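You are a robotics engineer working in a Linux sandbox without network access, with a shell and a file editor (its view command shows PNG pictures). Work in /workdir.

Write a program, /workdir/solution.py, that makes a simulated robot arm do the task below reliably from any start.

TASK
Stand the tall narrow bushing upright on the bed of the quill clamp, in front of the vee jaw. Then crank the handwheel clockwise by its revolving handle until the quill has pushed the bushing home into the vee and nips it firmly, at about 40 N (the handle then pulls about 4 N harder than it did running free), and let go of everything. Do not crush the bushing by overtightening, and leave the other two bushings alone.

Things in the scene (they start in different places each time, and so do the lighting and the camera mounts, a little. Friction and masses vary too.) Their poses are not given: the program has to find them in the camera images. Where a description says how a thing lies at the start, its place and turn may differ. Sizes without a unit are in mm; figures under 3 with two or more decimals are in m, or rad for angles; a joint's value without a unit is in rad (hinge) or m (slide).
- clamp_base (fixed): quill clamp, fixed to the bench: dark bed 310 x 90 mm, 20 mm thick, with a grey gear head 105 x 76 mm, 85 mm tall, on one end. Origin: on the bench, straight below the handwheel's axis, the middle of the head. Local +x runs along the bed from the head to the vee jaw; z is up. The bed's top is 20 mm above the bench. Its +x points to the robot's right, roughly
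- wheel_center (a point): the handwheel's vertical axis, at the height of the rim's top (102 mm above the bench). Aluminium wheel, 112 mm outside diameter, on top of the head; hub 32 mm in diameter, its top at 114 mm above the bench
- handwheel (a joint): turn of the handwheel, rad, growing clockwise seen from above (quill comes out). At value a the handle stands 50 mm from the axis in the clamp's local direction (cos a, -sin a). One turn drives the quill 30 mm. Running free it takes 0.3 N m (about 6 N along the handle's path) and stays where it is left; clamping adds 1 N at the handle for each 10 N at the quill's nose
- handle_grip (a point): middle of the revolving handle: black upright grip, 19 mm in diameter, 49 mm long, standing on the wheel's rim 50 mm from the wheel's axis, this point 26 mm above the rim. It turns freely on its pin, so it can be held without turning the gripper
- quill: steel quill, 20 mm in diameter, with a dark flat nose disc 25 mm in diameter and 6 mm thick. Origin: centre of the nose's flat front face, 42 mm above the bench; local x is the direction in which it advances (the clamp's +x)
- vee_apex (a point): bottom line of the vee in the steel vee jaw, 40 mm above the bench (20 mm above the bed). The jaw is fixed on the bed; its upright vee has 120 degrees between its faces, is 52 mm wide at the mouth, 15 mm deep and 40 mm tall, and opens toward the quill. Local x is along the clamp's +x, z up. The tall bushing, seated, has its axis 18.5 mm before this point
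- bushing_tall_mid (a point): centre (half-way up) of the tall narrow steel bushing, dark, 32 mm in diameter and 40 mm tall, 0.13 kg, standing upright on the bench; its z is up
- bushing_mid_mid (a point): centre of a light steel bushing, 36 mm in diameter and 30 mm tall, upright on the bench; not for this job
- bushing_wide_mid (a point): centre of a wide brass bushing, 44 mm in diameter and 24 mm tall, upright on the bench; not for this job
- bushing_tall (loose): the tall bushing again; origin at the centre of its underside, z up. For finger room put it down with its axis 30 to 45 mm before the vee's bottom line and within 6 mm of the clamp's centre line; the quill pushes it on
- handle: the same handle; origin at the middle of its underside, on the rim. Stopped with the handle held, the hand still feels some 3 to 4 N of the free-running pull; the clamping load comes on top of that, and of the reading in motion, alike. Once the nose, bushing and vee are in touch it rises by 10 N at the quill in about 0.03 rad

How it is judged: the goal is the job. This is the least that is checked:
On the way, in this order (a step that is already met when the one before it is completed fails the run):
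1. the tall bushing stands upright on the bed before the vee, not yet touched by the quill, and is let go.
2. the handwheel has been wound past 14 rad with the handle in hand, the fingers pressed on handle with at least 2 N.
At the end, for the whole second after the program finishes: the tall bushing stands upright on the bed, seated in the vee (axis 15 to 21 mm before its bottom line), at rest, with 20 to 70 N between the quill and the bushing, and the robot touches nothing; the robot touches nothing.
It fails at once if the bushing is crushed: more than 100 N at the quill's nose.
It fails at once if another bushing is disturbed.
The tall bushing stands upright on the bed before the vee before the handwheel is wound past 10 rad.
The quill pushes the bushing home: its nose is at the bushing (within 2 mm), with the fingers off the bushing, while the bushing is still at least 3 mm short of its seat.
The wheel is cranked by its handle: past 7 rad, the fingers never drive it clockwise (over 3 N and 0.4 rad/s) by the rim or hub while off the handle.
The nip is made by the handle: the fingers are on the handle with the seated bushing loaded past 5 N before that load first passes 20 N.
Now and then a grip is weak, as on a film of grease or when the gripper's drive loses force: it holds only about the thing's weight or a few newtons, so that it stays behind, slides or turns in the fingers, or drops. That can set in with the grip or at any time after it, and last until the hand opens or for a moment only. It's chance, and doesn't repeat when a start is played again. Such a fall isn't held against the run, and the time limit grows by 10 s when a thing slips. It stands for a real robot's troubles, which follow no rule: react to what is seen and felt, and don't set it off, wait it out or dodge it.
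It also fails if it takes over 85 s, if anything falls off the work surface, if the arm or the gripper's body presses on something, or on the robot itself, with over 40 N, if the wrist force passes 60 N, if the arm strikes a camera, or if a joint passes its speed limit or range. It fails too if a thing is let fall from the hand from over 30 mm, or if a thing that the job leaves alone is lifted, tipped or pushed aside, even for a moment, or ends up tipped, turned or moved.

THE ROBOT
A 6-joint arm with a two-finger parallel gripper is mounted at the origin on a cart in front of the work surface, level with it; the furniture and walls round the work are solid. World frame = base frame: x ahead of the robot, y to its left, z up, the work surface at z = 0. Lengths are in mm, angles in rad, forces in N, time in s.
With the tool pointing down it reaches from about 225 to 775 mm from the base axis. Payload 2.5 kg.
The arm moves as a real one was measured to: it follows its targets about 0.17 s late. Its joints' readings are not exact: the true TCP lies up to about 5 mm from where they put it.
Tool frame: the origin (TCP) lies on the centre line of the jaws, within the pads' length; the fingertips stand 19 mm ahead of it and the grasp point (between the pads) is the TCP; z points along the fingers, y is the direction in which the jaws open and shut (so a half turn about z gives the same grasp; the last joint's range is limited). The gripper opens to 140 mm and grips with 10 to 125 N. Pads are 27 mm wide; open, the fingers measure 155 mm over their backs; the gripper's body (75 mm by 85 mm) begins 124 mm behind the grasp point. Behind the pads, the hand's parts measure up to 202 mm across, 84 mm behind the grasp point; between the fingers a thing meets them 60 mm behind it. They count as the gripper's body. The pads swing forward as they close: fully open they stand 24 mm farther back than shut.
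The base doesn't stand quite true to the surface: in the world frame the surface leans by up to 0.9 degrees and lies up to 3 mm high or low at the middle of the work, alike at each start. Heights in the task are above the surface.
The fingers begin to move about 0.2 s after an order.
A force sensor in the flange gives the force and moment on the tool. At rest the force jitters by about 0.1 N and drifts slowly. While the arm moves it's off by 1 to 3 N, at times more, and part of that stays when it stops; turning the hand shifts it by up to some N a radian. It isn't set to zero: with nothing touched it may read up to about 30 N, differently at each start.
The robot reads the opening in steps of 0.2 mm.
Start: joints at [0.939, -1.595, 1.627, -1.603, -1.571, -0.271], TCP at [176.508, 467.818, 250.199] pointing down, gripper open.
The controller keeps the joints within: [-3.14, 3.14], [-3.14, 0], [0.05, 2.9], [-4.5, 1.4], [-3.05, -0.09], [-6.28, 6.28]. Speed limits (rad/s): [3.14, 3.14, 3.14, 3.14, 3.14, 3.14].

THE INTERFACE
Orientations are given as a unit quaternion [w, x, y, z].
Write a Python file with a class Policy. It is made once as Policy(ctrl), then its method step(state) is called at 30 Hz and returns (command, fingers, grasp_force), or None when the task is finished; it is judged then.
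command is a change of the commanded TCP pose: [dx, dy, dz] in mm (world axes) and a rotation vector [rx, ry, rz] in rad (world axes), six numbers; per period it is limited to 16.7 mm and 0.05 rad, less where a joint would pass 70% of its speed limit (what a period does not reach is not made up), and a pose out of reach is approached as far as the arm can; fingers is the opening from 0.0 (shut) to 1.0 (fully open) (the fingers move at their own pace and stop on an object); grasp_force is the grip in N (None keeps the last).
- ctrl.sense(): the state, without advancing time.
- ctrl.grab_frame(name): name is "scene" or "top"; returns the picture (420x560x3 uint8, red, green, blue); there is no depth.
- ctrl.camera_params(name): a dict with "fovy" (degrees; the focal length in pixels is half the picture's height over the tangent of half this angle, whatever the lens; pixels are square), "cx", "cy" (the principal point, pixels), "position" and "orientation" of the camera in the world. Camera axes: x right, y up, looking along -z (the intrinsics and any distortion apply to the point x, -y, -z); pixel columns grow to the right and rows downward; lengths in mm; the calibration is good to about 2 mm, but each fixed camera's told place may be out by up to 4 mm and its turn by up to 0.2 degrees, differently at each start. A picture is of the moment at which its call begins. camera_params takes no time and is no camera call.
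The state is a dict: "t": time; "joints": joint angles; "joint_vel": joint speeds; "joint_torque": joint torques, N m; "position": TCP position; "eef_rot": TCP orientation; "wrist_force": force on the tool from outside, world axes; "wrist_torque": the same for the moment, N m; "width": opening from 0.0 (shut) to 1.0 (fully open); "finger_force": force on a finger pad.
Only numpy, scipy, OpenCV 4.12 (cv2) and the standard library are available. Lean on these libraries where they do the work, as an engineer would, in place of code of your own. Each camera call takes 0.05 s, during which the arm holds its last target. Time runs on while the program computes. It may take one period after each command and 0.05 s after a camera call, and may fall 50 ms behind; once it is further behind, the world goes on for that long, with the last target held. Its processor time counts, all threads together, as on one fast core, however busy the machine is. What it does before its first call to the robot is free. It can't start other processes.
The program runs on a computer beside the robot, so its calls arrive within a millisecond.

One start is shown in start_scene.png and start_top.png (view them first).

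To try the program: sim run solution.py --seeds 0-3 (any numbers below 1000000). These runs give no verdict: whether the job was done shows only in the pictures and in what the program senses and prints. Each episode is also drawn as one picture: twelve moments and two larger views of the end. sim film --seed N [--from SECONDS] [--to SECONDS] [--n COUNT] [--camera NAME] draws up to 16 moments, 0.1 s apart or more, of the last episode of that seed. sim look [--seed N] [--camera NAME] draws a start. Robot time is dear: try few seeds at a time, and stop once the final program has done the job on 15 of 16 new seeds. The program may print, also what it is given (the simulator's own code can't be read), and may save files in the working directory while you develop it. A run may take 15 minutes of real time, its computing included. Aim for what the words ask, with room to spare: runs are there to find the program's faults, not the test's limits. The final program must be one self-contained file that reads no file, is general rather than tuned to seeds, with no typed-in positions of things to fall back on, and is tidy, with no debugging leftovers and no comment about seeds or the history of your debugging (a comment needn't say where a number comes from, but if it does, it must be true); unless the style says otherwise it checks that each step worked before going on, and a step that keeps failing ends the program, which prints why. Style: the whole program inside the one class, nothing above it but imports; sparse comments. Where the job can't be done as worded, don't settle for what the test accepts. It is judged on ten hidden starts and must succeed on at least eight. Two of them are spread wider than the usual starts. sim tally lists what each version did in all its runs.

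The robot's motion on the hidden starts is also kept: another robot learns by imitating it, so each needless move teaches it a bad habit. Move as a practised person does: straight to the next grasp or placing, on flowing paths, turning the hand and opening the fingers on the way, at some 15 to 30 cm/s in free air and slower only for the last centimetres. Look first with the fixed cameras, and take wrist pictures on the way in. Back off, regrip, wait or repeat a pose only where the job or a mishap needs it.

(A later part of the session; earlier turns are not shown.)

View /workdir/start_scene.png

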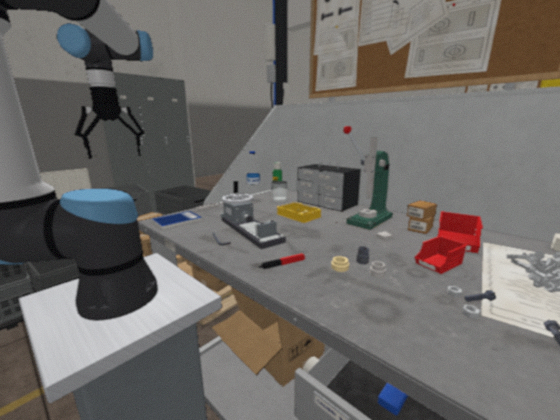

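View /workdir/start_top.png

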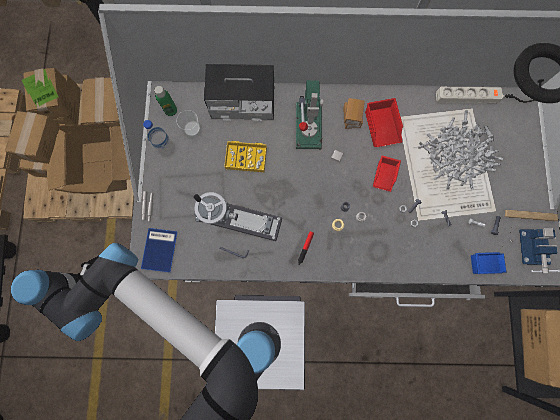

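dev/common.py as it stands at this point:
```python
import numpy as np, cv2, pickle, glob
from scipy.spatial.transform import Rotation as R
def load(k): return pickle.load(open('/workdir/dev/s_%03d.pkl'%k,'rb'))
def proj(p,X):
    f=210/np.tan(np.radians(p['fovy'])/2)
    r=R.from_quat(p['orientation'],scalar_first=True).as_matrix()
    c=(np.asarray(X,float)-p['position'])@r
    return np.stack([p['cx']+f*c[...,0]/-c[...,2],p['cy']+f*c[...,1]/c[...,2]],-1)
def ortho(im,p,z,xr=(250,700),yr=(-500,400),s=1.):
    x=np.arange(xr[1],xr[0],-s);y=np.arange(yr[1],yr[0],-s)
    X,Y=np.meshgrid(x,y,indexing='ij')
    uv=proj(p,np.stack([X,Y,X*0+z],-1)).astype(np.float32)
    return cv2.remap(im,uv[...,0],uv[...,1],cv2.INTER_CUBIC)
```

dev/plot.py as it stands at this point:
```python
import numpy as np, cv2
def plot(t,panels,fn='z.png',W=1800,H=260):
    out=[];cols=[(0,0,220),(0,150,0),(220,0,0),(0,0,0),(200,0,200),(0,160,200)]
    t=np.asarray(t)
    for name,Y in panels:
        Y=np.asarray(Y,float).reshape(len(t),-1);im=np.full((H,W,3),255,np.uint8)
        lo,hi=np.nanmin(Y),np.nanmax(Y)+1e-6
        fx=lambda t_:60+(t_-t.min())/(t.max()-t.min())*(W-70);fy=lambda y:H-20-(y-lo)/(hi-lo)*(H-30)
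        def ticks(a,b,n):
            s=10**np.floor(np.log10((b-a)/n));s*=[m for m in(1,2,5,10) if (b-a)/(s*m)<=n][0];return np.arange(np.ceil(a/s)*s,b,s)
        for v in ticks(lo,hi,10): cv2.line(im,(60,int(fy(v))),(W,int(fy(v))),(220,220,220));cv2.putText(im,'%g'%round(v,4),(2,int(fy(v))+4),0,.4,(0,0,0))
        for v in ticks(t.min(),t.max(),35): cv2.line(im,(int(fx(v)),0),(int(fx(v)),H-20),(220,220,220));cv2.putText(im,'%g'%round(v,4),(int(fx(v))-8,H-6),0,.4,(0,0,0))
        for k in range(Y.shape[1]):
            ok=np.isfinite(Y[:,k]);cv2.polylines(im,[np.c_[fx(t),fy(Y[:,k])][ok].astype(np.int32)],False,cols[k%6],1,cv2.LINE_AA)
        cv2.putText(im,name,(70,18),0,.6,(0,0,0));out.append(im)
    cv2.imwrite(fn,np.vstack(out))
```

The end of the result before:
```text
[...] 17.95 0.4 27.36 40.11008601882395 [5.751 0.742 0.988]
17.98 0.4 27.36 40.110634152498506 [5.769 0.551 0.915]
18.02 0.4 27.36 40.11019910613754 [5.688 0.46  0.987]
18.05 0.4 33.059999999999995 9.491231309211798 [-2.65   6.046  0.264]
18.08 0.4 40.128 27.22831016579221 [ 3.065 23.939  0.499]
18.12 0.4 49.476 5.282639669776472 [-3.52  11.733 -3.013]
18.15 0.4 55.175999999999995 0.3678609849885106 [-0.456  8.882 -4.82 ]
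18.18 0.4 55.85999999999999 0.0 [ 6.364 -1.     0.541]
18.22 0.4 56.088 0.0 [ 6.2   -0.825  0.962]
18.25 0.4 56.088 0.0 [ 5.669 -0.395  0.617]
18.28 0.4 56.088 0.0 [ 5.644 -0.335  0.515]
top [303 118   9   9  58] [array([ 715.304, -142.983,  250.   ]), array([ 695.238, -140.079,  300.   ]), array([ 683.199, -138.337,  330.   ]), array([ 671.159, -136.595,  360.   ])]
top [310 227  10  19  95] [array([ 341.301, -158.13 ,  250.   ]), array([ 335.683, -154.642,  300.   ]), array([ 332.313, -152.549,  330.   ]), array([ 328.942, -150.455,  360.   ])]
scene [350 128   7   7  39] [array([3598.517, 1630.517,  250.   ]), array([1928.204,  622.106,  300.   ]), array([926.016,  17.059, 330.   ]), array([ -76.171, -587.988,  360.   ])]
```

```bash
cd /workdir; cat > solution.py <<'E'
import cv2
import numpy as np
from scipy.interpolate import BSpline
from scipy.ndimage import map_coordinates
from scipy.optimize import least_squares, minimize
from scipy.spatial.transform import Rotation


class Policy:
    """Stands the tall bushing before the vee, then cranks the quill up until it nips it."""

    DT = 1 / 30
    DELAY, LAG = 0.10, 0.095     # the arm's dead time and first-order lag, s
    LEVER = 0.33                 # force sensor to the pads, m
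    CAP = 375.0                  # TCP to the blue wrist cap, mm
    CRANK = 50.0                 # handle's radius, mm
    LEAD = 30 / (2 * np.pi)      # quill travel, mm/rad
    NOSE = 76.5                  # wheel's axis to the quill's nose at zero turn, mm
    JAW = 14.0                   # vee's bottom line to the jaw's bolts, mm
    SEAT = 18.5 + 16.0           # vee's bottom line to the nose, bushing seated, mm
    STANDOFF = 39.0              # vee's bottom line to the bushing when put down, mm
    PICK_Z, BED_Z, HANDLE_Z = 28.0, 20.0, 135.0
    NIP = 4.0                    # extra pull at the handle, N
    TRIES = 4

    def __init__(self, ctrl):
        self.ctrl = ctrl
        self.cam = ctrl.camera_params("top")
        self.cam_rot = Rotation.from_quat(self.cam["orientation"], scalar_first=True).as_matrix()
        self.focal = 210 / np.tan(np.radians(self.cam["fovy"]) / 2)
        self.state = ctrl.sense()
        self.history = [self.state]
        self.target = np.array(self.state["position"], float)
        jaws = Rotation.from_quat(self.state["eef_rot"], scalar_first=True).apply([0, 1, 0])
        self.yaw = np.arctan2(jaws[1], jaws[0])
        self.opening, self.grip = 140.0, 40.0
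        self.offset = np.zeros(3)    # where the camera sees the hand, less where the joints put it
        self.job = self.work()

    def step(self, state):
        self.state = state
        self.history = self.history[-30:] + [state]
        before, yaw = self.target.copy(), self.yaw
        try:
            next(self.job)
        except StopIteration:
            return None
        except RuntimeError as why:
            print("Giving up:", why)
            return None
        return np.r_[self.target - before, 0, 0, self.yaw - yaw], self.opening / 140, self.grip

    # ---- the job

    def work(self):
        image = self.picture(2)
        self.find_clamp(image)
        self.find_wheel_turn(image)
        self.find_hand(image)
        yield from self.load_bushing(image)
        yield from self.wind_up()

    def load_bushing(self, image):
        for _ in range(self.TRIES):
            spot = self.find_bushing(image)
            if (yield from self.pick(spot, self.clear_yaw(image, spot))) and (yield from self.place()):
                return
            yield from self.stand_aside(self.target + self.offset)
            image = self.picture(2)
        raise RuntimeError("the bushing keeps slipping from the fingers")

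    def pick(self, spot, yaw):
        goal = np.r_[spot, self.PICK_Z]
        here = self.target + self.offset
        way = [np.r_[spot, 130], goal]
        if np.linalg.norm(spot - here[:2]) > 400:
            way.insert(0, np.r_[0.3 * here[:2] + 0.7 * spot, here[2]])
        self.opening, self.grip = 58.0, 40.0
        yield from self.travel(way, yaw, sight=75)
        yield from self.settle(1.5)
        return (yield from self.close(22, 36))

    def place(self):
        width = self.width()
        held = lambda: self.width() > width - 2.5
        here = self.target + self.offset
        bed_z = self.PICK_Z + self.BED_Z
        goal = self.on_clamp([self.apex - self.STANDOFF, 0, bed_z + 7])
        way = [np.r_[here[:2], 115], np.r_[0.5 * (here + goal)[:2], 118], np.r_[goal[:2], 130], goal]
        if not (yield from self.travel(way, self.heading + np.pi / 2, sight=50, end_speed=14, check=held)):
            print("The bushing slipped from the fingers")
            return False
        free = self.recent("wrist_force", 6)[2]
        while self.state["wrist_force"][2] - free < 3.5:
            if self.target[2] < bed_z - 10 or not held():
                print("The bushing did not meet the bed")
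                return False
            self.target[2] -= 14 * self.DT
            yield
        self.target[2] = self.state["position"][2]
        yield from self.release(50)
        return True

    def wind_up(self):
        for _ in range(self.TRIES):
            if (yield from self.take_handle()) and (yield from self.crank()):
                yield from self.release(50)
                yield from self.travel([self.target + self.offset + [0, 0, 65]])
                yield from self.settle(1.5)
                return
            yield from self.stand_aside(self.on_clamp([0, 0, 0]))
            self.find_wheel_turn(self.picture(2))
        raise RuntimeError("the handle keeps slipping from the fingers")

    def take_handle(self):
        goal = self.on_clamp(np.r_[self.CRANK * np.array([np.cos(self.turn), -np.sin(self.turn)]), self.HANDLE_Z])
        here = self.target + self.offset
        way = [np.r_[here[:2], 165], np.r_[0.4 * here[:2] + 0.6 * goal[:2], 195], np.r_[goal[:2], 190], goal]
        self.opening, self.grip = 50.0, 40.0
        yield from self.travel(way, self.heading + np.pi / 2)
        yield from self.settle(1.0)
        self.zero = self.recent("wrist_force", 4), self.recent("wrist_torque", 4)
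        return (yield from self.close(12, 23))

    def crank(self):
        """Follows the handle's circle, yielding to radial and vertical force, up to the nip."""
        outward = lambda turn: np.array([np.cos(self.heading - turn), np.sin(self.heading - turn), 0])
        seat = (self.apex - self.SEAT - self.NOSE) / self.LEAD
        centre, radius = self.target - self.CRANK * outward(self.turn), self.CRANK
        lead, speed, width = self.turn, 0.0, self.width()
        creep, slow = 0.25, []
        while True:
            arm = self.state["position"] - centre
            self.turn += self.wrap(self.heading - np.arctan2(arm[1], arm[0]) - self.turn)
            out = outward(self.turn)
            force = self.hand_force()
            radial, pull = force @ out, force @ np.cross([0, 0, 1], out)
            self.trace = self.turn, seat, lead, speed, radial, pull, force[2], radius, *centre
            if self.width() < width - 4 or abs(radial) > 35:
                print("The handle slipped from the fingers")
                return False
            if speed <= creep and self.turn > seat - 1.5:
                slow.append((self.turn, pull))
            if len(slow) > 18:
                free = np.median([p for _, p in slow[8:-4]][-25:])
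                extra = np.mean([p for _, p in slow[-2:]]) - free
                if extra > self.NIP - (self.DELAY + self.LAG) * creep / 0.03:
                    break
            if self.turn > seat + 1.5:
                raise RuntimeError("the quill met no bushing in the vee")
            wanted = np.clip(creep + np.sqrt(5 * max(seat - 0.75 - lead, 0)), creep, 2.2)
            wanted *= np.clip(1.6 - abs(radial) / 12, 0.3, 1) if wanted > 1 else 1
            speed += np.clip(wanted - speed, -4 * self.DT, 2 * self.DT)
            lead += speed * self.DT
            centre += (0.15 * radial * outward(lead) + [0, 0, 0.08 * force[2]]) * self.DT
            radius += 0.04 * radial * self.DT
            self.target = centre + radius * np.hypot(1, speed * self.LAG) * outward(lead)
            yield
        for _ in range(15):
            yield
            arm = self.state["position"] - centre
            self.turn += self.wrap(self.heading - np.arctan2(arm[1], arm[0]) - self.turn)
            out = outward(self.turn)
            force = self.hand_force()
            radial, pull = force @ out, force @ np.cross([0, 0, 1], out)
            self.trace = self.turn, seat, lead, 0, radial, pull, force[2], radius, *centre
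        print("free", free, "pull", pull, "turn", self.turn, "seat", seat)
        return True

    def stand_aside(self, spot):
        """Lets go and swings the arm to the right, out of the camera's view of the spot."""
        yield from self.release(58)
        here = self.target + self.offset
        aside = Rotation.from_euler("z", -240 / np.linalg.norm(spot[:2])).apply(spot)
        yield from self.travel([np.r_[here[:2], 200], np.r_[aside[:2], 200]])
        yield from self.settle(3)

    # ---- moving and feeling

    def travel(self, way, yaw=None, sight=None, end_speed=0.0, check=None):
        """Flows along a spline in the camera's frame, sighting the hand `sight` mm before the end."""
        shift = self.offset.copy()
        points = np.vstack([self.target + shift, *way])
        k = min(2, len(points) - 1)
        knots = np.r_[[0] * k, np.linspace(0, 1, len(points) - k + 1), [1] * k]
        path = BSpline(knots, points, k)(np.linspace(0, 1, 300))
        steps = np.linalg.norm(np.diff(path, axis=0), axis=1) + 1e-9
        arc = np.r_[0, np.cumsum(steps)]
        bend = np.linalg.norm(np.gradient(np.gradient(path, arc, axis=0), arc, axis=0), axis=1)
        left = arc[-1] - arc
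        speed = np.minimum(np.sqrt(900 / (bend + 1e-6)).clip(60, 280), 45 + 3 * left)
        speed[0], speed[-1] = 0, end_speed
        for i in range(1, len(arc)):
            speed[i] = min(speed[i], np.sqrt(speed[i - 1] ** 2 + 2 * 600 * steps[i - 1]))
        for i in range(len(arc) - 2, -1, -1):
            speed[i] = min(speed[i], np.sqrt(speed[i + 1] ** 2 + 2 * 450 * steps[i]))
        times = np.r_[0, np.cumsum(2 * steps / (speed[1:] + speed[:-1]))]
        start_yaw = self.yaw
        swing = 0 if yaw is None else self.wrap(2 * (yaw - start_yaw)) / 2
        swing_time = max(0.75 * times[-1], 1.3 * abs(swing))
        times *= swing_time / (0.75 * times[-1])
        for t in np.arange(self.DT, times[-1] + self.DT, self.DT):
            if check and not check():
                return False
            if sight and np.interp(t, times, left) < sight:
                sight = None
                self.find_hand(self.picture())
            shift += np.clip(0.3 * (self.offset - shift), -0.8, 0.8)
            self.target = np.array([np.interp(t, times, axis) for axis in path.T]) - shift
            u = min(t / swing_time, 1)
            self.yaw = start_yaw + swing * u * u * (3 - 2 * u)
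            yield
        return True

    def settle(self, within):
        for _ in range(20):
            if np.linalg.norm(self.state["position"] - self.target) < within:
                return
            yield

    def close(self, least, most):
        self.opening = 0.0
        for tick in range(40):
            yield
            if tick > 8 and abs(self.state["width"] - self.history[-3]["width"]) < 0.003:
                break
        if not least < self.width() < most:
            print(f"The fingers closed to {self.width():.1f} mm: no hold")
        return least < self.width() < most

    def release(self, opening):
        self.opening = opening
        for _ in range(30):
            if self.width() > opening - 10:
                return
            yield
        raise RuntimeError("the fingers do not open")

    def width(self):
        return 140 * self.state["width"]

    def recent(self, key, count):
        return np.mean([state[key] for state in self.history[-count:]], axis=0)

    def hand_force(self):
        """Force on the pads; sideways it comes from the moment, which is less noisy than the force."""
        moment = (self.state["wrist_torque"] - self.zero[1]) / self.LEVER
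        return np.array([-moment[1], moment[0], self.state["wrist_force"][2] - self.zero[0][2]])

    # ---- seeing

    def picture(self, count=1):
        self.seen_at = np.array(self.ctrl.sense()["position"])
        return np.mean([self.ctrl.grab_frame("top") for _ in range(count)], axis=0, dtype=np.float32)

    def project(self, points):
        seen = (np.asarray(points, float) - self.cam["position"]) @ self.cam_rot
        return (self.cam["cx"] - self.focal * seen[..., 0] / seen[..., 2],
                self.cam["cy"] + self.focal * seen[..., 1] / seen[..., 2])

    def sample(self, plane, points):
        u, v = self.project(points)
        return map_coordinates(plane, [v, u], order=3, prefilter=False, mode="nearest")

    def plan_view(self, image, z, xs, ys):
        """The picture resampled on the level at height z; rows run along xs, columns along ys."""
        u, v = self.project(np.stack(np.broadcast_arrays(xs[:, None], ys, z), -1))
        return cv2.remap(image, u.astype(np.float32), v.astype(np.float32), cv2.INTER_CUBIC)

    def find_ring(self, grey, z, inner, outer, sign):
        """Where on the bench a light (+1) or dark (-1) ring matches best, and how well."""
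        xs, ys = np.arange(270, 760, 2.0), np.arange(-560, 480, 2.0)
        n = int(outer + 12) // 2
        radius = 2 * np.hypot(*np.mgrid[-n:n + 1, -n:n + 1])
        ring = sign * ((radius > inner) & (radius < outer)).astype(np.float32)
        score = cv2.matchTemplate(self.plan_view(grey, z, xs, ys), ring, cv2.TM_CCOEFF_NORMED)
        i, j = np.unravel_index(score.argmax(), score.shape)
        return np.array([xs[i + n], ys[j + n]]), score[i, j]

    def on_clamp(self, points, pose=None):
        x, y, heading = (*self.axis, self.heading) if pose is None else pose
        c, s = np.cos(heading), np.sin(heading)
        return np.asarray(points, float) @ [[c, s, 0], [-s, c, 0], [0, 0, 1]] + [x, y, 0]

    def find_clamp(self, image):
        grey = image.mean(2)
        axis, match = self.find_ring(grey, 100, 44, 56, 1)
        # Edges of the wheel's rim and of the bed's light plate, with normals toward their light side.
        rays = self.circle(60)
        edges = [(56 * rays + [0, 0, 99], -rays), (44 * rays + [0, 0, 99], rays)]
        for side in (1, -1):
            edges.append((np.linspace([76, 31 * side, 20], [170, 31 * side, 20], 32), [0, -side, 0]))
            edges.append((np.linspace([70, 18 * side, 20], [70, 28 * side, 20], 6), [1, 0, 0]))
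        light, dark = (np.vstack([p + s * np.array(n) for p, n in edges]) for s in (2, -2))
        contrast = lambda pose: np.mean(self.sample(grey, self.on_clamp(light, pose))
                                        - self.sample(grey, self.on_clamp(dark, pose)))
        heading = max(np.radians(np.arange(-150, -30, 0.5)), key=lambda h: contrast((*axis, h)))
        pose = self.climb(contrast, [*axis, heading], [1, 1, 0.01])
        if match < 0.35 or contrast(pose) < 0.1 * np.median(grey):
            raise RuntimeError("the clamp is not to be seen")
        self.axis, self.heading = pose[:2], pose[2]
        # The jaw's place along the bed shows in its two dark bolts.
        rays = self.circle(12)
        bolts = np.array([[0, 18, 60], [0, -18, 60]])[:, None]
        xs = np.arange(185, 236, 0.1)
        along = xs[:, None, None, None] * [1, 0, 0]
        shade = lambda r: self.sample(grey, self.on_clamp(along + bolts + r * rays)).mean((1, 2))
        self.apex = xs[np.argmin(shade(1.5) + shade(3) - 0.5 * shade(7))] - self.JAW

    def find_wheel_turn(self, image):
        grey = image.mean(2)
        turns = np.radians(np.arange(0, 360, 0.5))

        def shade(radius, ahead, z):
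            at = np.c_[radius * np.cos(turns + ahead), -radius * np.sin(turns + ahead), np.full_like(turns, z)]
            return self.sample(grey, self.on_clamp(at))
        handle = np.mean([shade(self.CRANK + r, a, z) for z in (115, 130, 145)
                          for r, a in ((0, 0), (0, 0.13), (0, -0.13), (6, 0), (-6, 0))], 0)
        spokes = np.mean([shade(r, a, 100) for r in (22, 27, 32, 37) for a in (2.094, -2.094)], 0)
        if handle.min() > 0.5 * np.median(handle):
            raise RuntimeError("the handle is not to be seen")
        near = abs(self.wrap(turns - turns[handle.argmin()])) < 0.15
        turn = turns[near][np.argmin((handle - spokes)[near])]
        # The whole turns are counted from the place of the dark nose disc.
        turns = turn + 2 * np.pi * np.arange(-1, 4)
        turns = turns[(turns > -1) & (self.NOSE + self.LEAD * turns < self.apex - self.SEAT + 3)]
        across = np.array([[0, y, 52] for y in (-6, -3, 0, 3, 6)])
        at = lambda x: self.sample(grey, self.on_clamp(across + [x, 0, 0])).mean()
        self.turn = max(turns, key=lambda a: at(self.NOSE + self.LEAD * a - 12) - at(self.NOSE + self.LEAD * a - 3))

    def find_bushing(self, image):
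        grey = image.mean(2)
        spot, match = self.find_ring(grey, 20, 8, 17, -1)
        if match < 0.65:
            raise RuntimeError("no upright tall bushing is to be seen")
        # Refine on the outline: the foot's near half and the narrower top's far half.
        rays = self.circle(36)
        far = rays[:, :2] @ (spot - self.cam["position"][:2]) > 0
        rim = np.where(far[:, None], 13.5 * rays + [0, 0, 40], 16 * rays)
        contrast = lambda p: np.mean(self.sample(grey, rim + 2 * rays + [*p, 0])
                                     - self.sample(grey, rim - 2 * rays + [*p, 0]))
        return self.climb(contrast, spot, [1, 1])

    def find_hand(self, image):
        """Updates the offset between camera and arm from the outline of the blue wrist cap."""
        blue = image[..., 2] - image[..., 0]
        rays, radii = self.circle(60), np.arange(15, 60, 0.25)
        guess = self.seen_at + self.offset + [0, 0, self.CAP]
        points = guess + rays[:, None] * radii[:, None]
        shade = self.sample(blue, points)
        level = np.median(shade[:, :20])
        edge = points[np.arange(len(rays)), (shade < level / 2).argmax(1), :2]
        fit = least_squares(lambda c: np.linalg.norm(edge - c[:2], axis=1) - c[2], [*guess[:2], 37],
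                            loss="soft_l1", f_scale=0.5)
        if level > 20 and abs(fit.x[2] - 36.5) < 2.5:
            self.offset = np.r_[fit.x[:2] - self.seen_at[:2], 0]

    def clear_yaw(self, image, spot):
        """The direction for the jaws that keeps the fingers clear of neighbours with the least turning."""
        span = np.arange(-70, 71, 2.0)
        view = self.plan_view(image, 15, spot[0] + span, spot[1] + span)
        bench = np.median(view, axis=(0, 1))
        clutter = np.clip(abs(view / bench - 1).max(2) / 0.15 - 1, 0, 1)
        x, y = np.meshgrid(span, span, indexing="ij")
        clutter[np.hypot(x, y) < 25] = 0

        def cost(swing):
            c, s = np.cos(self.heading + np.pi / 2 + swing), np.sin(self.heading + np.pi / 2 + swing)
            gap = np.hypot((abs(x * c + y * s) - 42).clip(0), (abs(y * c - x * s) - 14).clip(0))
            return np.sum(clutter * (1 - gap / 16).clip(0) ** 2) + 2 * abs(swing)
        return self.heading + np.pi / 2 + min(np.radians(np.arange(-90, 91, 5)), key=cost)

    @staticmethod
    def climb(score, start, steps):
        simplex = np.vstack([np.zeros(len(steps)), np.eye(len(steps))])
        best = minimize(lambda d: -score(start + d * steps), simplex[0], method="Nelder-Mead",
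                        options={"initial_simplex": simplex, "xatol": 0.03, "fatol": 0.05})
        return start + best.x * steps

    @staticmethod
    def circle(count):
        angles = np.linspace(0, 2 * np.pi, count, endpoint=False)
        return np.c_[np.cos(angles), np.sin(angles), np.zeros(count)]

    @staticmethod
    def wrap(angle):
        return (angle + np.pi) % (2 * np.pi) - np.pi
E
cat > dev/off.py <<'E'
import sys,time;sys.path.insert(0,'/workdir')
from common import *
from solution import Policy
np.set_printoptions(precision=2,suppress=True,linewidth=170)
class C:
    def __init__(s,d): s.d=d;s.i=0
    def camera_params(s,n): return s.d[n+'_p']
    def sense(s): return s.d['st']
    def grab_frame(s,n): s.i+=1;return s.d[n][s.i%4]
if __name__=='__main__':
  for k in range(24):
    p=Policy(C(load(k)));t=time.time();im=p.picture(2);p.find_clamp(im);p.find_wheel_turn(im);p.find_hand(im);b=p.find_bushing(im);y=p.clear_yaw(im,b)
    print(k,p.axis,round(p.heading,3),'apex',round(p.apex,1),'turn',round(p.turn,2),p.offset,b,round(np.degrees(y-p.heading)-90),round(time.time()-t,2))
E
cd dev; python3 off.py
```

```text
0 [505.2  73.9] -1.31 apex 195.5 turn 5.2 [ 0.16 -2.85  0.  ] [ 432.73 -322.14] 0 0.08
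1 [487.21 115.26] -1.87 apex 204.3 turn 5.17 [ 5.57 -1.25  0.  ] [ 574.4  -219.65] 0 0.07
2 [417.38 116.68] -1.529 apex 192.8 turn 5.94 [ 0.85 -5.72  0.  ] [ 372.26 -329.02] 0 0.07
3 [481.96 101.54] -1.823 apex 200.9 turn 4.09 [4.59 0.68 0.  ] [ 551.74 -224.13] 50 0.07
4 [478.72 129.58] -1.834 apex 199.9 turn 6.48 [ 0.73 -0.7   0.  ] [ 554.28 -145.2 ] 0 0.08
5 [539.12 168.79] -1.708 apex 190.7 turn 3.19 [ 2.33 -3.29  0.  ] [ 398.04 -329.43] 0 0.07
6 [499.11 194.65] -1.65 apex 206.3 turn 5.73 [-0.78 -3.45  0.  ] [ 414.3  -270.05] 10 0.07
7 [527.35 167.27] -1.739 apex 195.1 turn 6.2 [-2.29 -4.29  0.  ] [ 429.78 -184.4 ] 70 0.09
8 [525.43 132.8 ] -1.413 apex 202.6 turn 3.08 [ 5.91 -0.04  0.  ] [ 491.89 -266.96] 0 0.07
9 [530.02 109.92] -1.406 apex 205.2 turn 3.41 [ 0.88 -4.02  0.  ] [ 514.22 -237.17] 0 0.07
10 [526.34  47.44] -1.861 apex 192.9 turn 6.78 [-2.48 -2.86  0.  ] [ 608.95 -191.49] 0 0.08
11 [521.15 122.9 ] -1.789 apex 198.5 turn 4.7 [ 1.69 -4.61  0.  ] [ 435.3  -360.13] 5 0.07
12 [570.31 215.19] -1.773 apex 195.4 turn 6.58 [ 2.12 -0.88  0.  ] [ 630.51 -290.88] -25 0.08
13 [562.66 177.08] -1.718 apex 192.3 turn 6.64 [ 5.28 -1.24  0.  ] [ 486.01 -171.07] 0 0.07
14 [450.97  44.7 ] -1.359 apex 201.3 turn 4.86 [-2.82  0.28  0.  ] [ 382.78 -333.47] 0 0.07
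15 [512.4  275.78] -1.85 apex 199.6 turn 4.83 [ 1.92 -1.17  0.  ] [ 475.68 -330.13] 0 0.07
16 [547.44  77.18] -1.671 apex 201.1 turn 3.17 [-1.49 -5.81  0.  ] [ 445.5  -343.59] 0 0.07
17 [547.78 -10.53] -1.661 apex 194.3 turn 5.94 [-0.99 -1.2   0.  ] [ 397.82 -355.36] 10 0.07
18 [485.77 240.37] -1.829 apex 216.6 turn 4.9 [ 2.56 -1.32  0.  ] [ 530.98 -241.68] 5 0.07
19 [501.57 261.22] -1.84 apex 207.1 turn 4.24 [1.54 0.02 0.  ] [ 565.36 -351.26] -10 0.07
20 [527.65 157.63] -1.561 apex 196.6 turn 5.76 [-0.59 -9.98  0.  ] [ 352.89 -310.41] 0 0.07
21 [540.99 150.67] -1.826 apex 201.1 turn 6.82 [4.52 2.82 0.  ] [ 499.98 -381.38] 0 0.07
22 [515.19   9.12] -1.486 apex 197.9 turn 3.19 [-0.02 -4.84  0.  ] [ 364.98 -318.25] 0 0.07
23 [530.61  69.22] -1.814 apex 201.8 turn 5.86 [ 3.73 -4.26  0.  ] [ 514.23 -317.83] 0 0.07
```

```bash
cd /workdir; python3 - <<'E'
s=open('solution.py').read()
a=s.index("        # The jaw's place along"); b=s.index("    def find_wheel_turn")
s=s[:a]+'''        # The jaw's place along the bed shows in its two bolts, darker than the block round them.
        xs = np.arange(185, 236, 0.1)
        along = xs[:, None, None] * [1, 0, 0]
        shade = lambda y, r: self.sample(grey, self.on_clamp(along + [0, y, 60] + r * self.circle(12))).mean(1)
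        bolts = np.mean([shade(y, r) for y in (18, -18) for r in (1.5, 3)], 0)
        block = np.mean([shade(y, 2) for y in (-7, 0, 7)], 0)
        near = abs(xs - xs[np.argmin(bolts / block)]) < 3
        around = np.mean([shade(y, 6.5) for y in (18, -18)], 0)
        self.apex = xs[near][np.argmin((bolts - 0.5 * around)[near])] - self.JAW

'''+s[b:]
open('solution.py','w').write(s)
E
cd dev; python3 off.py | awk '{for(i=1;i<=NF;i++) if($i=="apex") printf "%s ",$(i+1)}'; echo
cat > wrap_tail.py <<'E'


Base = Policy
class Policy(Base):
    def __init__(s, ctrl):
        s.L=[];s.pics=[];s.trace=None;s.n=0
        super().__init__(ctrl)
    def picture(s,count=1):
        st=s.ctrl.sense();im=super().picture(count);s.pics.append(dict(st=st,top=im.astype(np.uint8)));return im
    def find_hand(s,im):
        super().find_hand(im);print('t %.1f offset'%s.state['t'],s.offset.round(1),'at',s.seen_at.round())
    def step(s,st):
        s.trace=None
        r=super().step(st)
        s.L.append(dict(st,cmd=s.target.copy(),op=s.opening,trace=s.trace))
        if r is None:
            import pickle
            fin={n:s.ctrl.grab_frame(n) for n in('top','scene')}
            name='%d_%d'%tuple(np.round(s.axis))
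            print('log',name,'t %.1f'%st['t'],'apex %.1f'%s.apex)
            pickle.dump(dict(log=s.L,pics=s.pics,fin=fin,P={n:s.ctrl.camera_params(n) for n in fin},axis=s.axis,heading=s.heading,apex=s.apex,offset=s.offset),open('/workdir/dev/r_%s.pkl'%name,'wb'))
        return r
E
cat > go.sh <<'E'
cd /workdir; cat solution.py dev/wrap_tail.py $2 > dev/w.py; sim run dev/w.py --seeds $1
E
cat > v2.py <<'E'
from common import *;from plot import plot
import sys
d=pickle.load(open('r_%s.pkl'%sys.argv[1],'rb'));L=d['log']
if len(sys.argv)>2: L=[l for l in L if float(sys.argv[2])<l['t']<float(sys.argv[3])]
g=lambda k:np.array([l[k] for l in L])
t=g('t');F=g('wrist_force')-d['log'][0]['wrist_force']
n=max(len(l['trace'] or []) for l in L) or 11
tr=np.array([l['trace'] or [np.nan]*n for l in L]);ok=np.isfinite(tr[:,0])
P=[('pos',g('position')),('speed',np.linalg.norm(np.gradient(g('position'),t,axis=0),axis=1)),('F',F),('w',np.c_[g('width')*140,g('finger_force')].clip(0,70))]
if ok.any(): P+=[('rad,pull,z',tr[:,4:7]),('r,c',tr[:,7:11]-tr[ok][0,7:11])]
plot(t,P,H=240)
E
sh go.sh 3
```

```text
195.6 204.3 192.7 200.8 199.9 190.6 206.3 195.1 202.7 205.3 192.8 198.5 195.4 192.4 201.3 199.6 201.1 194.3 205.9 195.1 196.7 201.1 198.0 201.6 
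seed 3: ran (24.1 s)
  peaks (forces smoothed over 0.04 s; joint_speed as a share of its limit): {'wrist_N': 22.15, 'joint_speed': 0.39}
  printed:
    t 0.0 offset [ 0.9 -5.8  0. ] at [177. 468. 250.]
    t 3.3 offset [-2.3 -1.6  0. ] at [ 360. -274.  140.]
    t 6.2 offset [-2.8 -3.4  0. ] at [419. -81. 120.]
    free 6.162054098563321 pull 10.468394707881583 turn 17.419122796342066 seat 17.11120798655215
    log 417_117 t 22.7 apex 192.7
seed 3 drawn, picture: /workdir/pics/film_26_3.png
1 run
```

```bash
cd /workdir/dev; python3 v2.py 417_117
```

View /workdir/dev/z.png

View /workdir/pics/film_26_3.png

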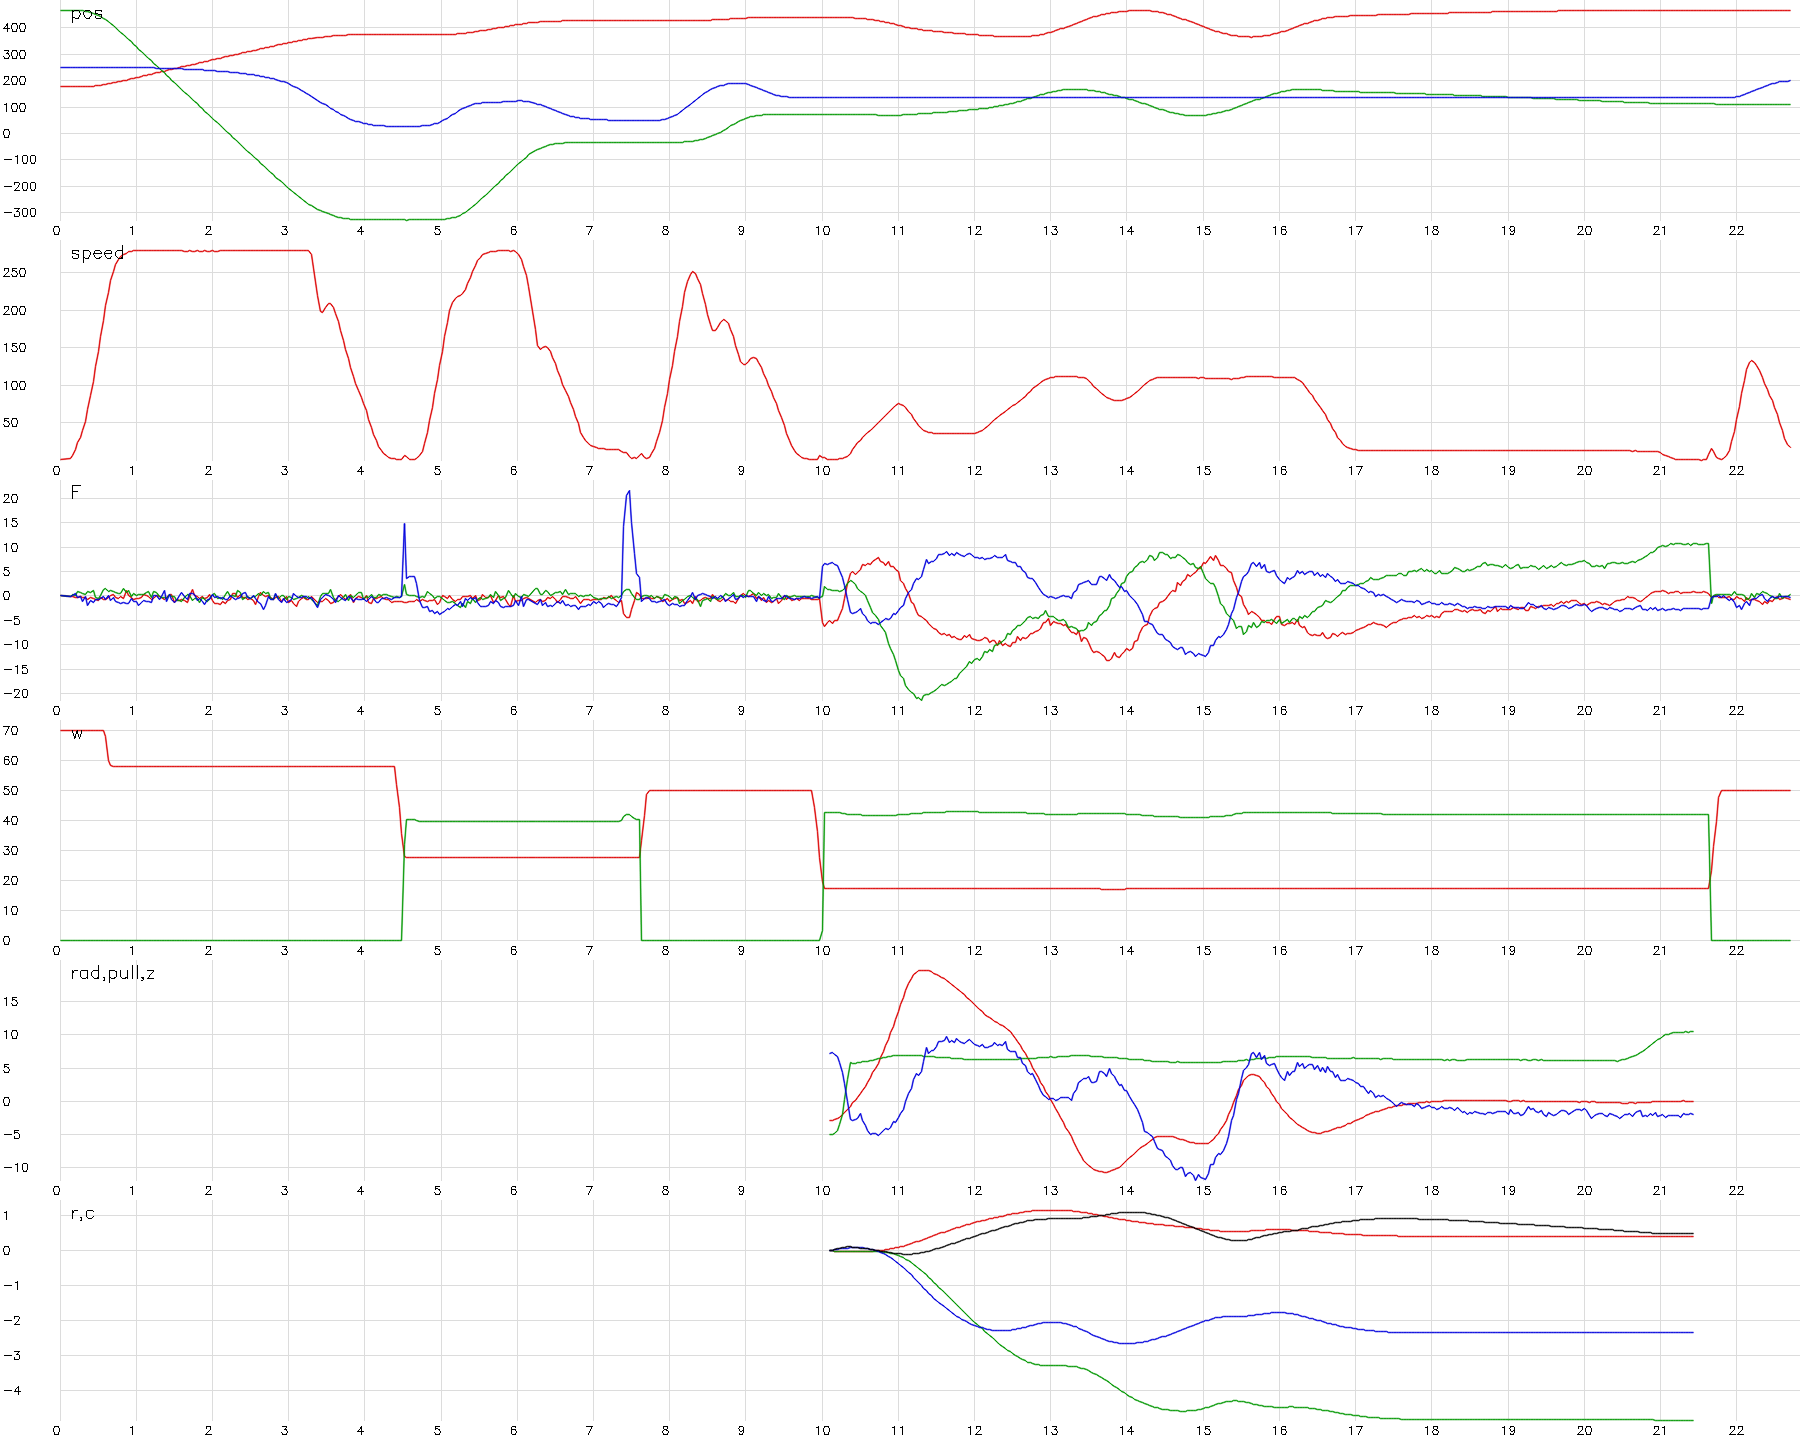

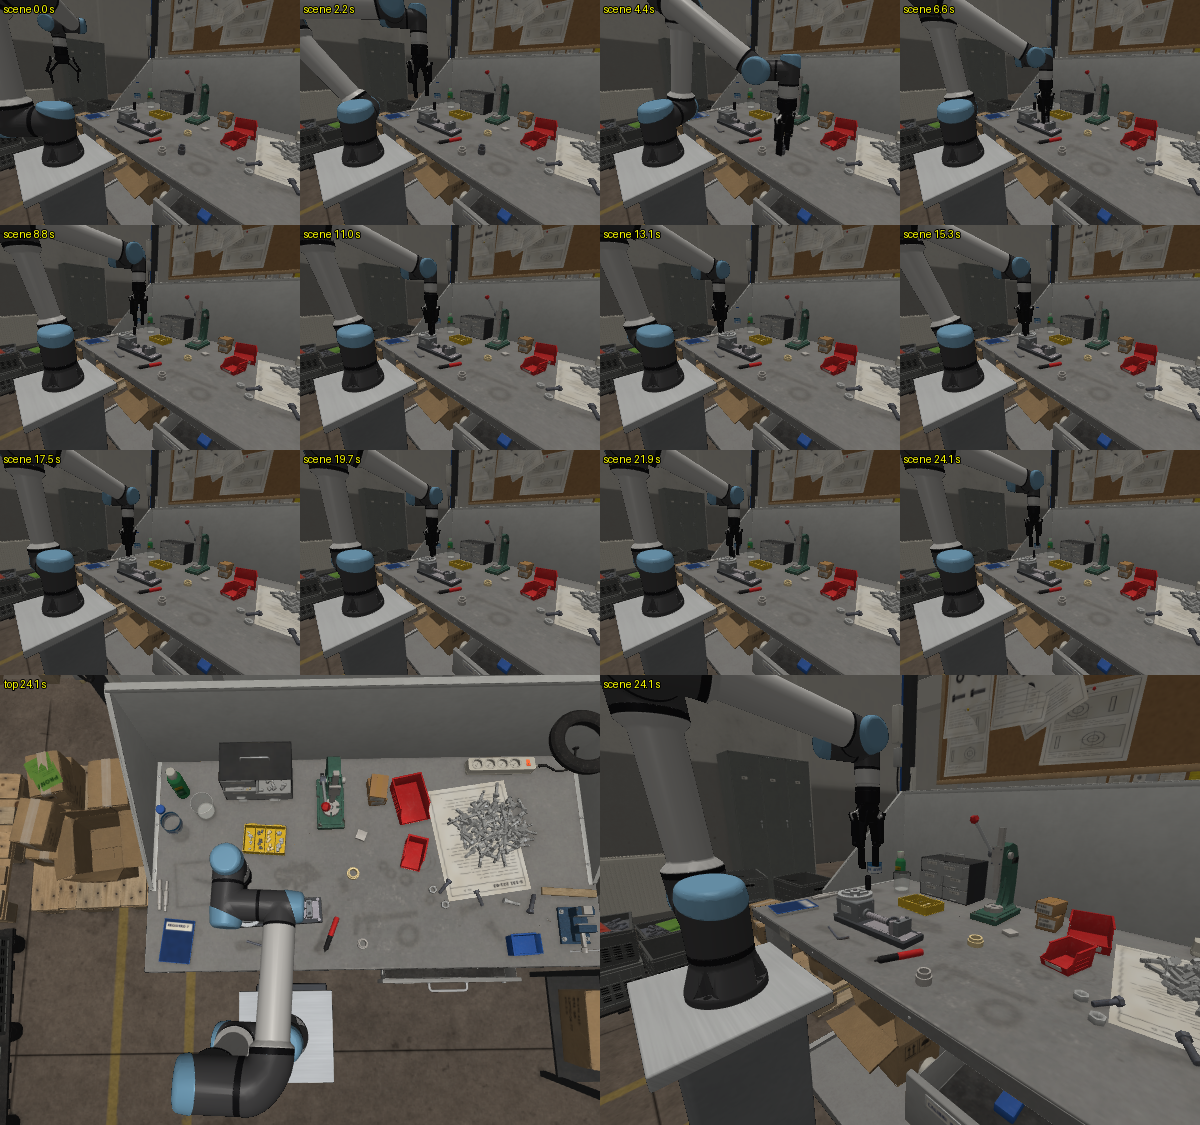

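```bash
cd /workdir/dev; sh go.sh 24-29; cat > an.py <<'E'
from common import *
np.set_printoptions(precision=2,suppress=True,linewidth=170)
for f in sorted(glob.glob('r_*.pkl')):
    d=pickle.load(open(f,'rb'));tr=np.array([l['trace'] for l in d['log'] if l['trace']])
    if not len(tr): continue
    h=d['heading'];M=np.array([[np.cos(h),np.sin(h)],[-np.sin(h),np.cos(h)]])
    c=tr[-1,8:10];z=[l['position'][2] for l in d['log']]
    print(f,'hd %.2f'%h,'off',M@d['offset'][:2],'true off',M@(d['axis']-c),'resid',M@(d['axis']-c-d['offset'][:2]),'end-seat %.2f'%(tr[-1,0]-tr[-1,1]),'maxrad %.1f'%abs(tr[:,4]).max())
E
python3 an.py
```

```text
seed 24: ran (26.5 s)
  peaks (forces smoothed over 0.04 s; joint_speed as a share of its limit): {'wrist_N': 24.81, 'joint_speed': 0.39}
  printed:
    t 0.0 offset [-0.8  0.4  0. ] at [177. 468. 250.]
    t 3.3 offset [-4.8  5.2  0. ] at [ 446. -235.  136.]
    t 6.2 offset [-5.   2.6  0. ] at [462. -10. 120.]
    free 5.751783077784118 pull 9.578554061956133 turn 19.155935290675014 seat 18.34690109696406
    log 456_205 t 25.1 apex 198.6
seed 25: ran (30.05 s)
  peaks (forces smoothed over 0.04 s; joint_speed as a share of its limit): {'wrist_N': 20.37, 'joint_speed': 0.25}
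  printed:
    t 0.0 offset [-2.  -5.8  0. ] at [177. 468. 250.]
    t 3.1 offset [-6.7 -1.   0. ] at [ 574. -125.  135.]
    The bushing slipped from the fingers
    t 8.2 offset [-6.3 -0.3  0. ] at [ 569. -220.  124.]
    t 10.8 offset [-5.9 -1.4  0. ] at [485. -69. 122.]
    free 6.361661858855527 pull 10.118081271139673 turn 17.17404911821092 seat 16.60855316197781
    log 465_104 t 28.6 apex 190.3
seed 26: ran (33.8 s)
  peaks (forces smoothed over 0.04 s; joint_speed as a share of its limit): {'wrist_N': 51.4, 'joint_speed': 0.4}
  printed:
    t 0.0 offset [-1.4  1.6  0. ] at [177. 468. 250.]
    t 3.1 offset [-7.9  6.1  0. ] at [ 354. -206.  138.]
    t 5.8 offset [-10.3   0.6   0. ] at [ 504. -129.  121.]
    The handle slipped from the fingers
    free 6.231461828364808 pull 10.199697160270489 turn 19.883805205862732 seat 19.540706305328115
    log 503_67 t 32.4 apex 204.3
seed 27: ran (28.9 s)
  peaks (forces smoothed over 0.04 s; joint_speed as a share of its limit): {'wrist_N': 26.32, 'joint_speed': 0.33}
  printed:
    t 0.0 offset [ 2.6 -5.4  0. ] at [177. 468. 250.]
    t 3.8 offset [0.2 1.  0. ] at [ 450. -406.  136.]
    t 7.0 offset [-0.1 -0.4  0. ] at [493. -99. 119.]
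    free 6.5518928601918365 pull 10.199418812959031 turn 20.471678663632687 seat 19.95958532580673
    log 515_125 t 27.5 apex 206.3
seed 28: ran (24.7 s)
  peaks (forces smoothed over 0.04 s; joint_speed as a share of its limit): {'wrist_N': 22.07, 'joint_speed': 0.26}
  printed:
    t 0.0 offset [0.1 1.3 0. ] at [177. 468. 250.]
    t 2.9 offset [-1.9  3.   0. ] at [ 468. -103.  142.]
    t 5.5 offset [-1.9  2.2  0. ] at [445.  47. 120.]
    free 6.29363599508965 pull 9.888006102384917 turn 17.39869638898157 seat 16.776104770169255
    log 476_233 t 23.3 apex 191.1
seed 29: ran (27.43 s)
  peaks (forces smoothed over 0.04 s; joint_speed as a share of its limit): {'wrist_N': 23.3, 'joint_speed': 0.32}
  printed:
    t 0.0 offset [-2.1 -4.5  0. ] at [177. 468. 250.]
    t 3.4 offset [-5.9  5.2  0. ] at [ 444. -286.  134.]
    t 6.4 offset [-6.3 -2.   0. ] at [475. -46. 119.]
    free 6.1539622059896395 pull 10.17362982162894 turn 17.618757303669003 seat 16.838936623241047
    log 492_157 t 26.0 apex 191.4
seed 24 drawn, picture: /workdir/pics/film_32_24.png
seed 25 drawn, picture: /workdir/pics/film_32_25.png
seed 26 drawn, picture: /workdir/pics/film_32_26.png
seed 27 drawn, picture: /workdir/pics/film_32_27.png
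seed 28 drawn, picture: /workdir/pics/film_32_28.png
seed 29 drawn, picture: /workdir/pics/film_32_29.png
6 run
r_417_117.pkl hd -1.53 off [ 3.28 -2.93] true off [1.14 2.01] resid [-2.14  4.94] end-seat 0.31 maxrad 19.8
r_456_205.pkl hd -1.57 off [-2.6  -4.98] true off [-3.66  0.16] resid [-1.07  5.14] end-seat 0.81 maxrad 21.6
r_465_104.pkl hd -1.66 off [ 1.85 -5.76] true off [ 2.59 -3.25] resid [0.74 2.51] end-seat 0.57 maxrad 15.0
r_476_233.pkl hd -1.86 off [-1.57 -2.48] true off [-4.83  1.18] resid [-3.26  3.66] end-seat 0.62 maxrad 19.8
r_492_157.pkl hd -1.72 off [ 2.95 -5.95] true off [ 3.05 -1.6 ] resid [0.1  4.34] end-seat 0.78 maxrad 19.1
r_503_67.pkl hd -1.46 off [ -1.82 -10.11] true off [-12.22  -1.46] resid [-10.4    8.66] end-seat 0.34 maxrad 36.0
r_515_125.pkl hd -1.68 off [ 0.38 -0.02] true off [5.2  4.53] resid [4.81 4.55] end-seat 0.51 maxrad 20.2
```

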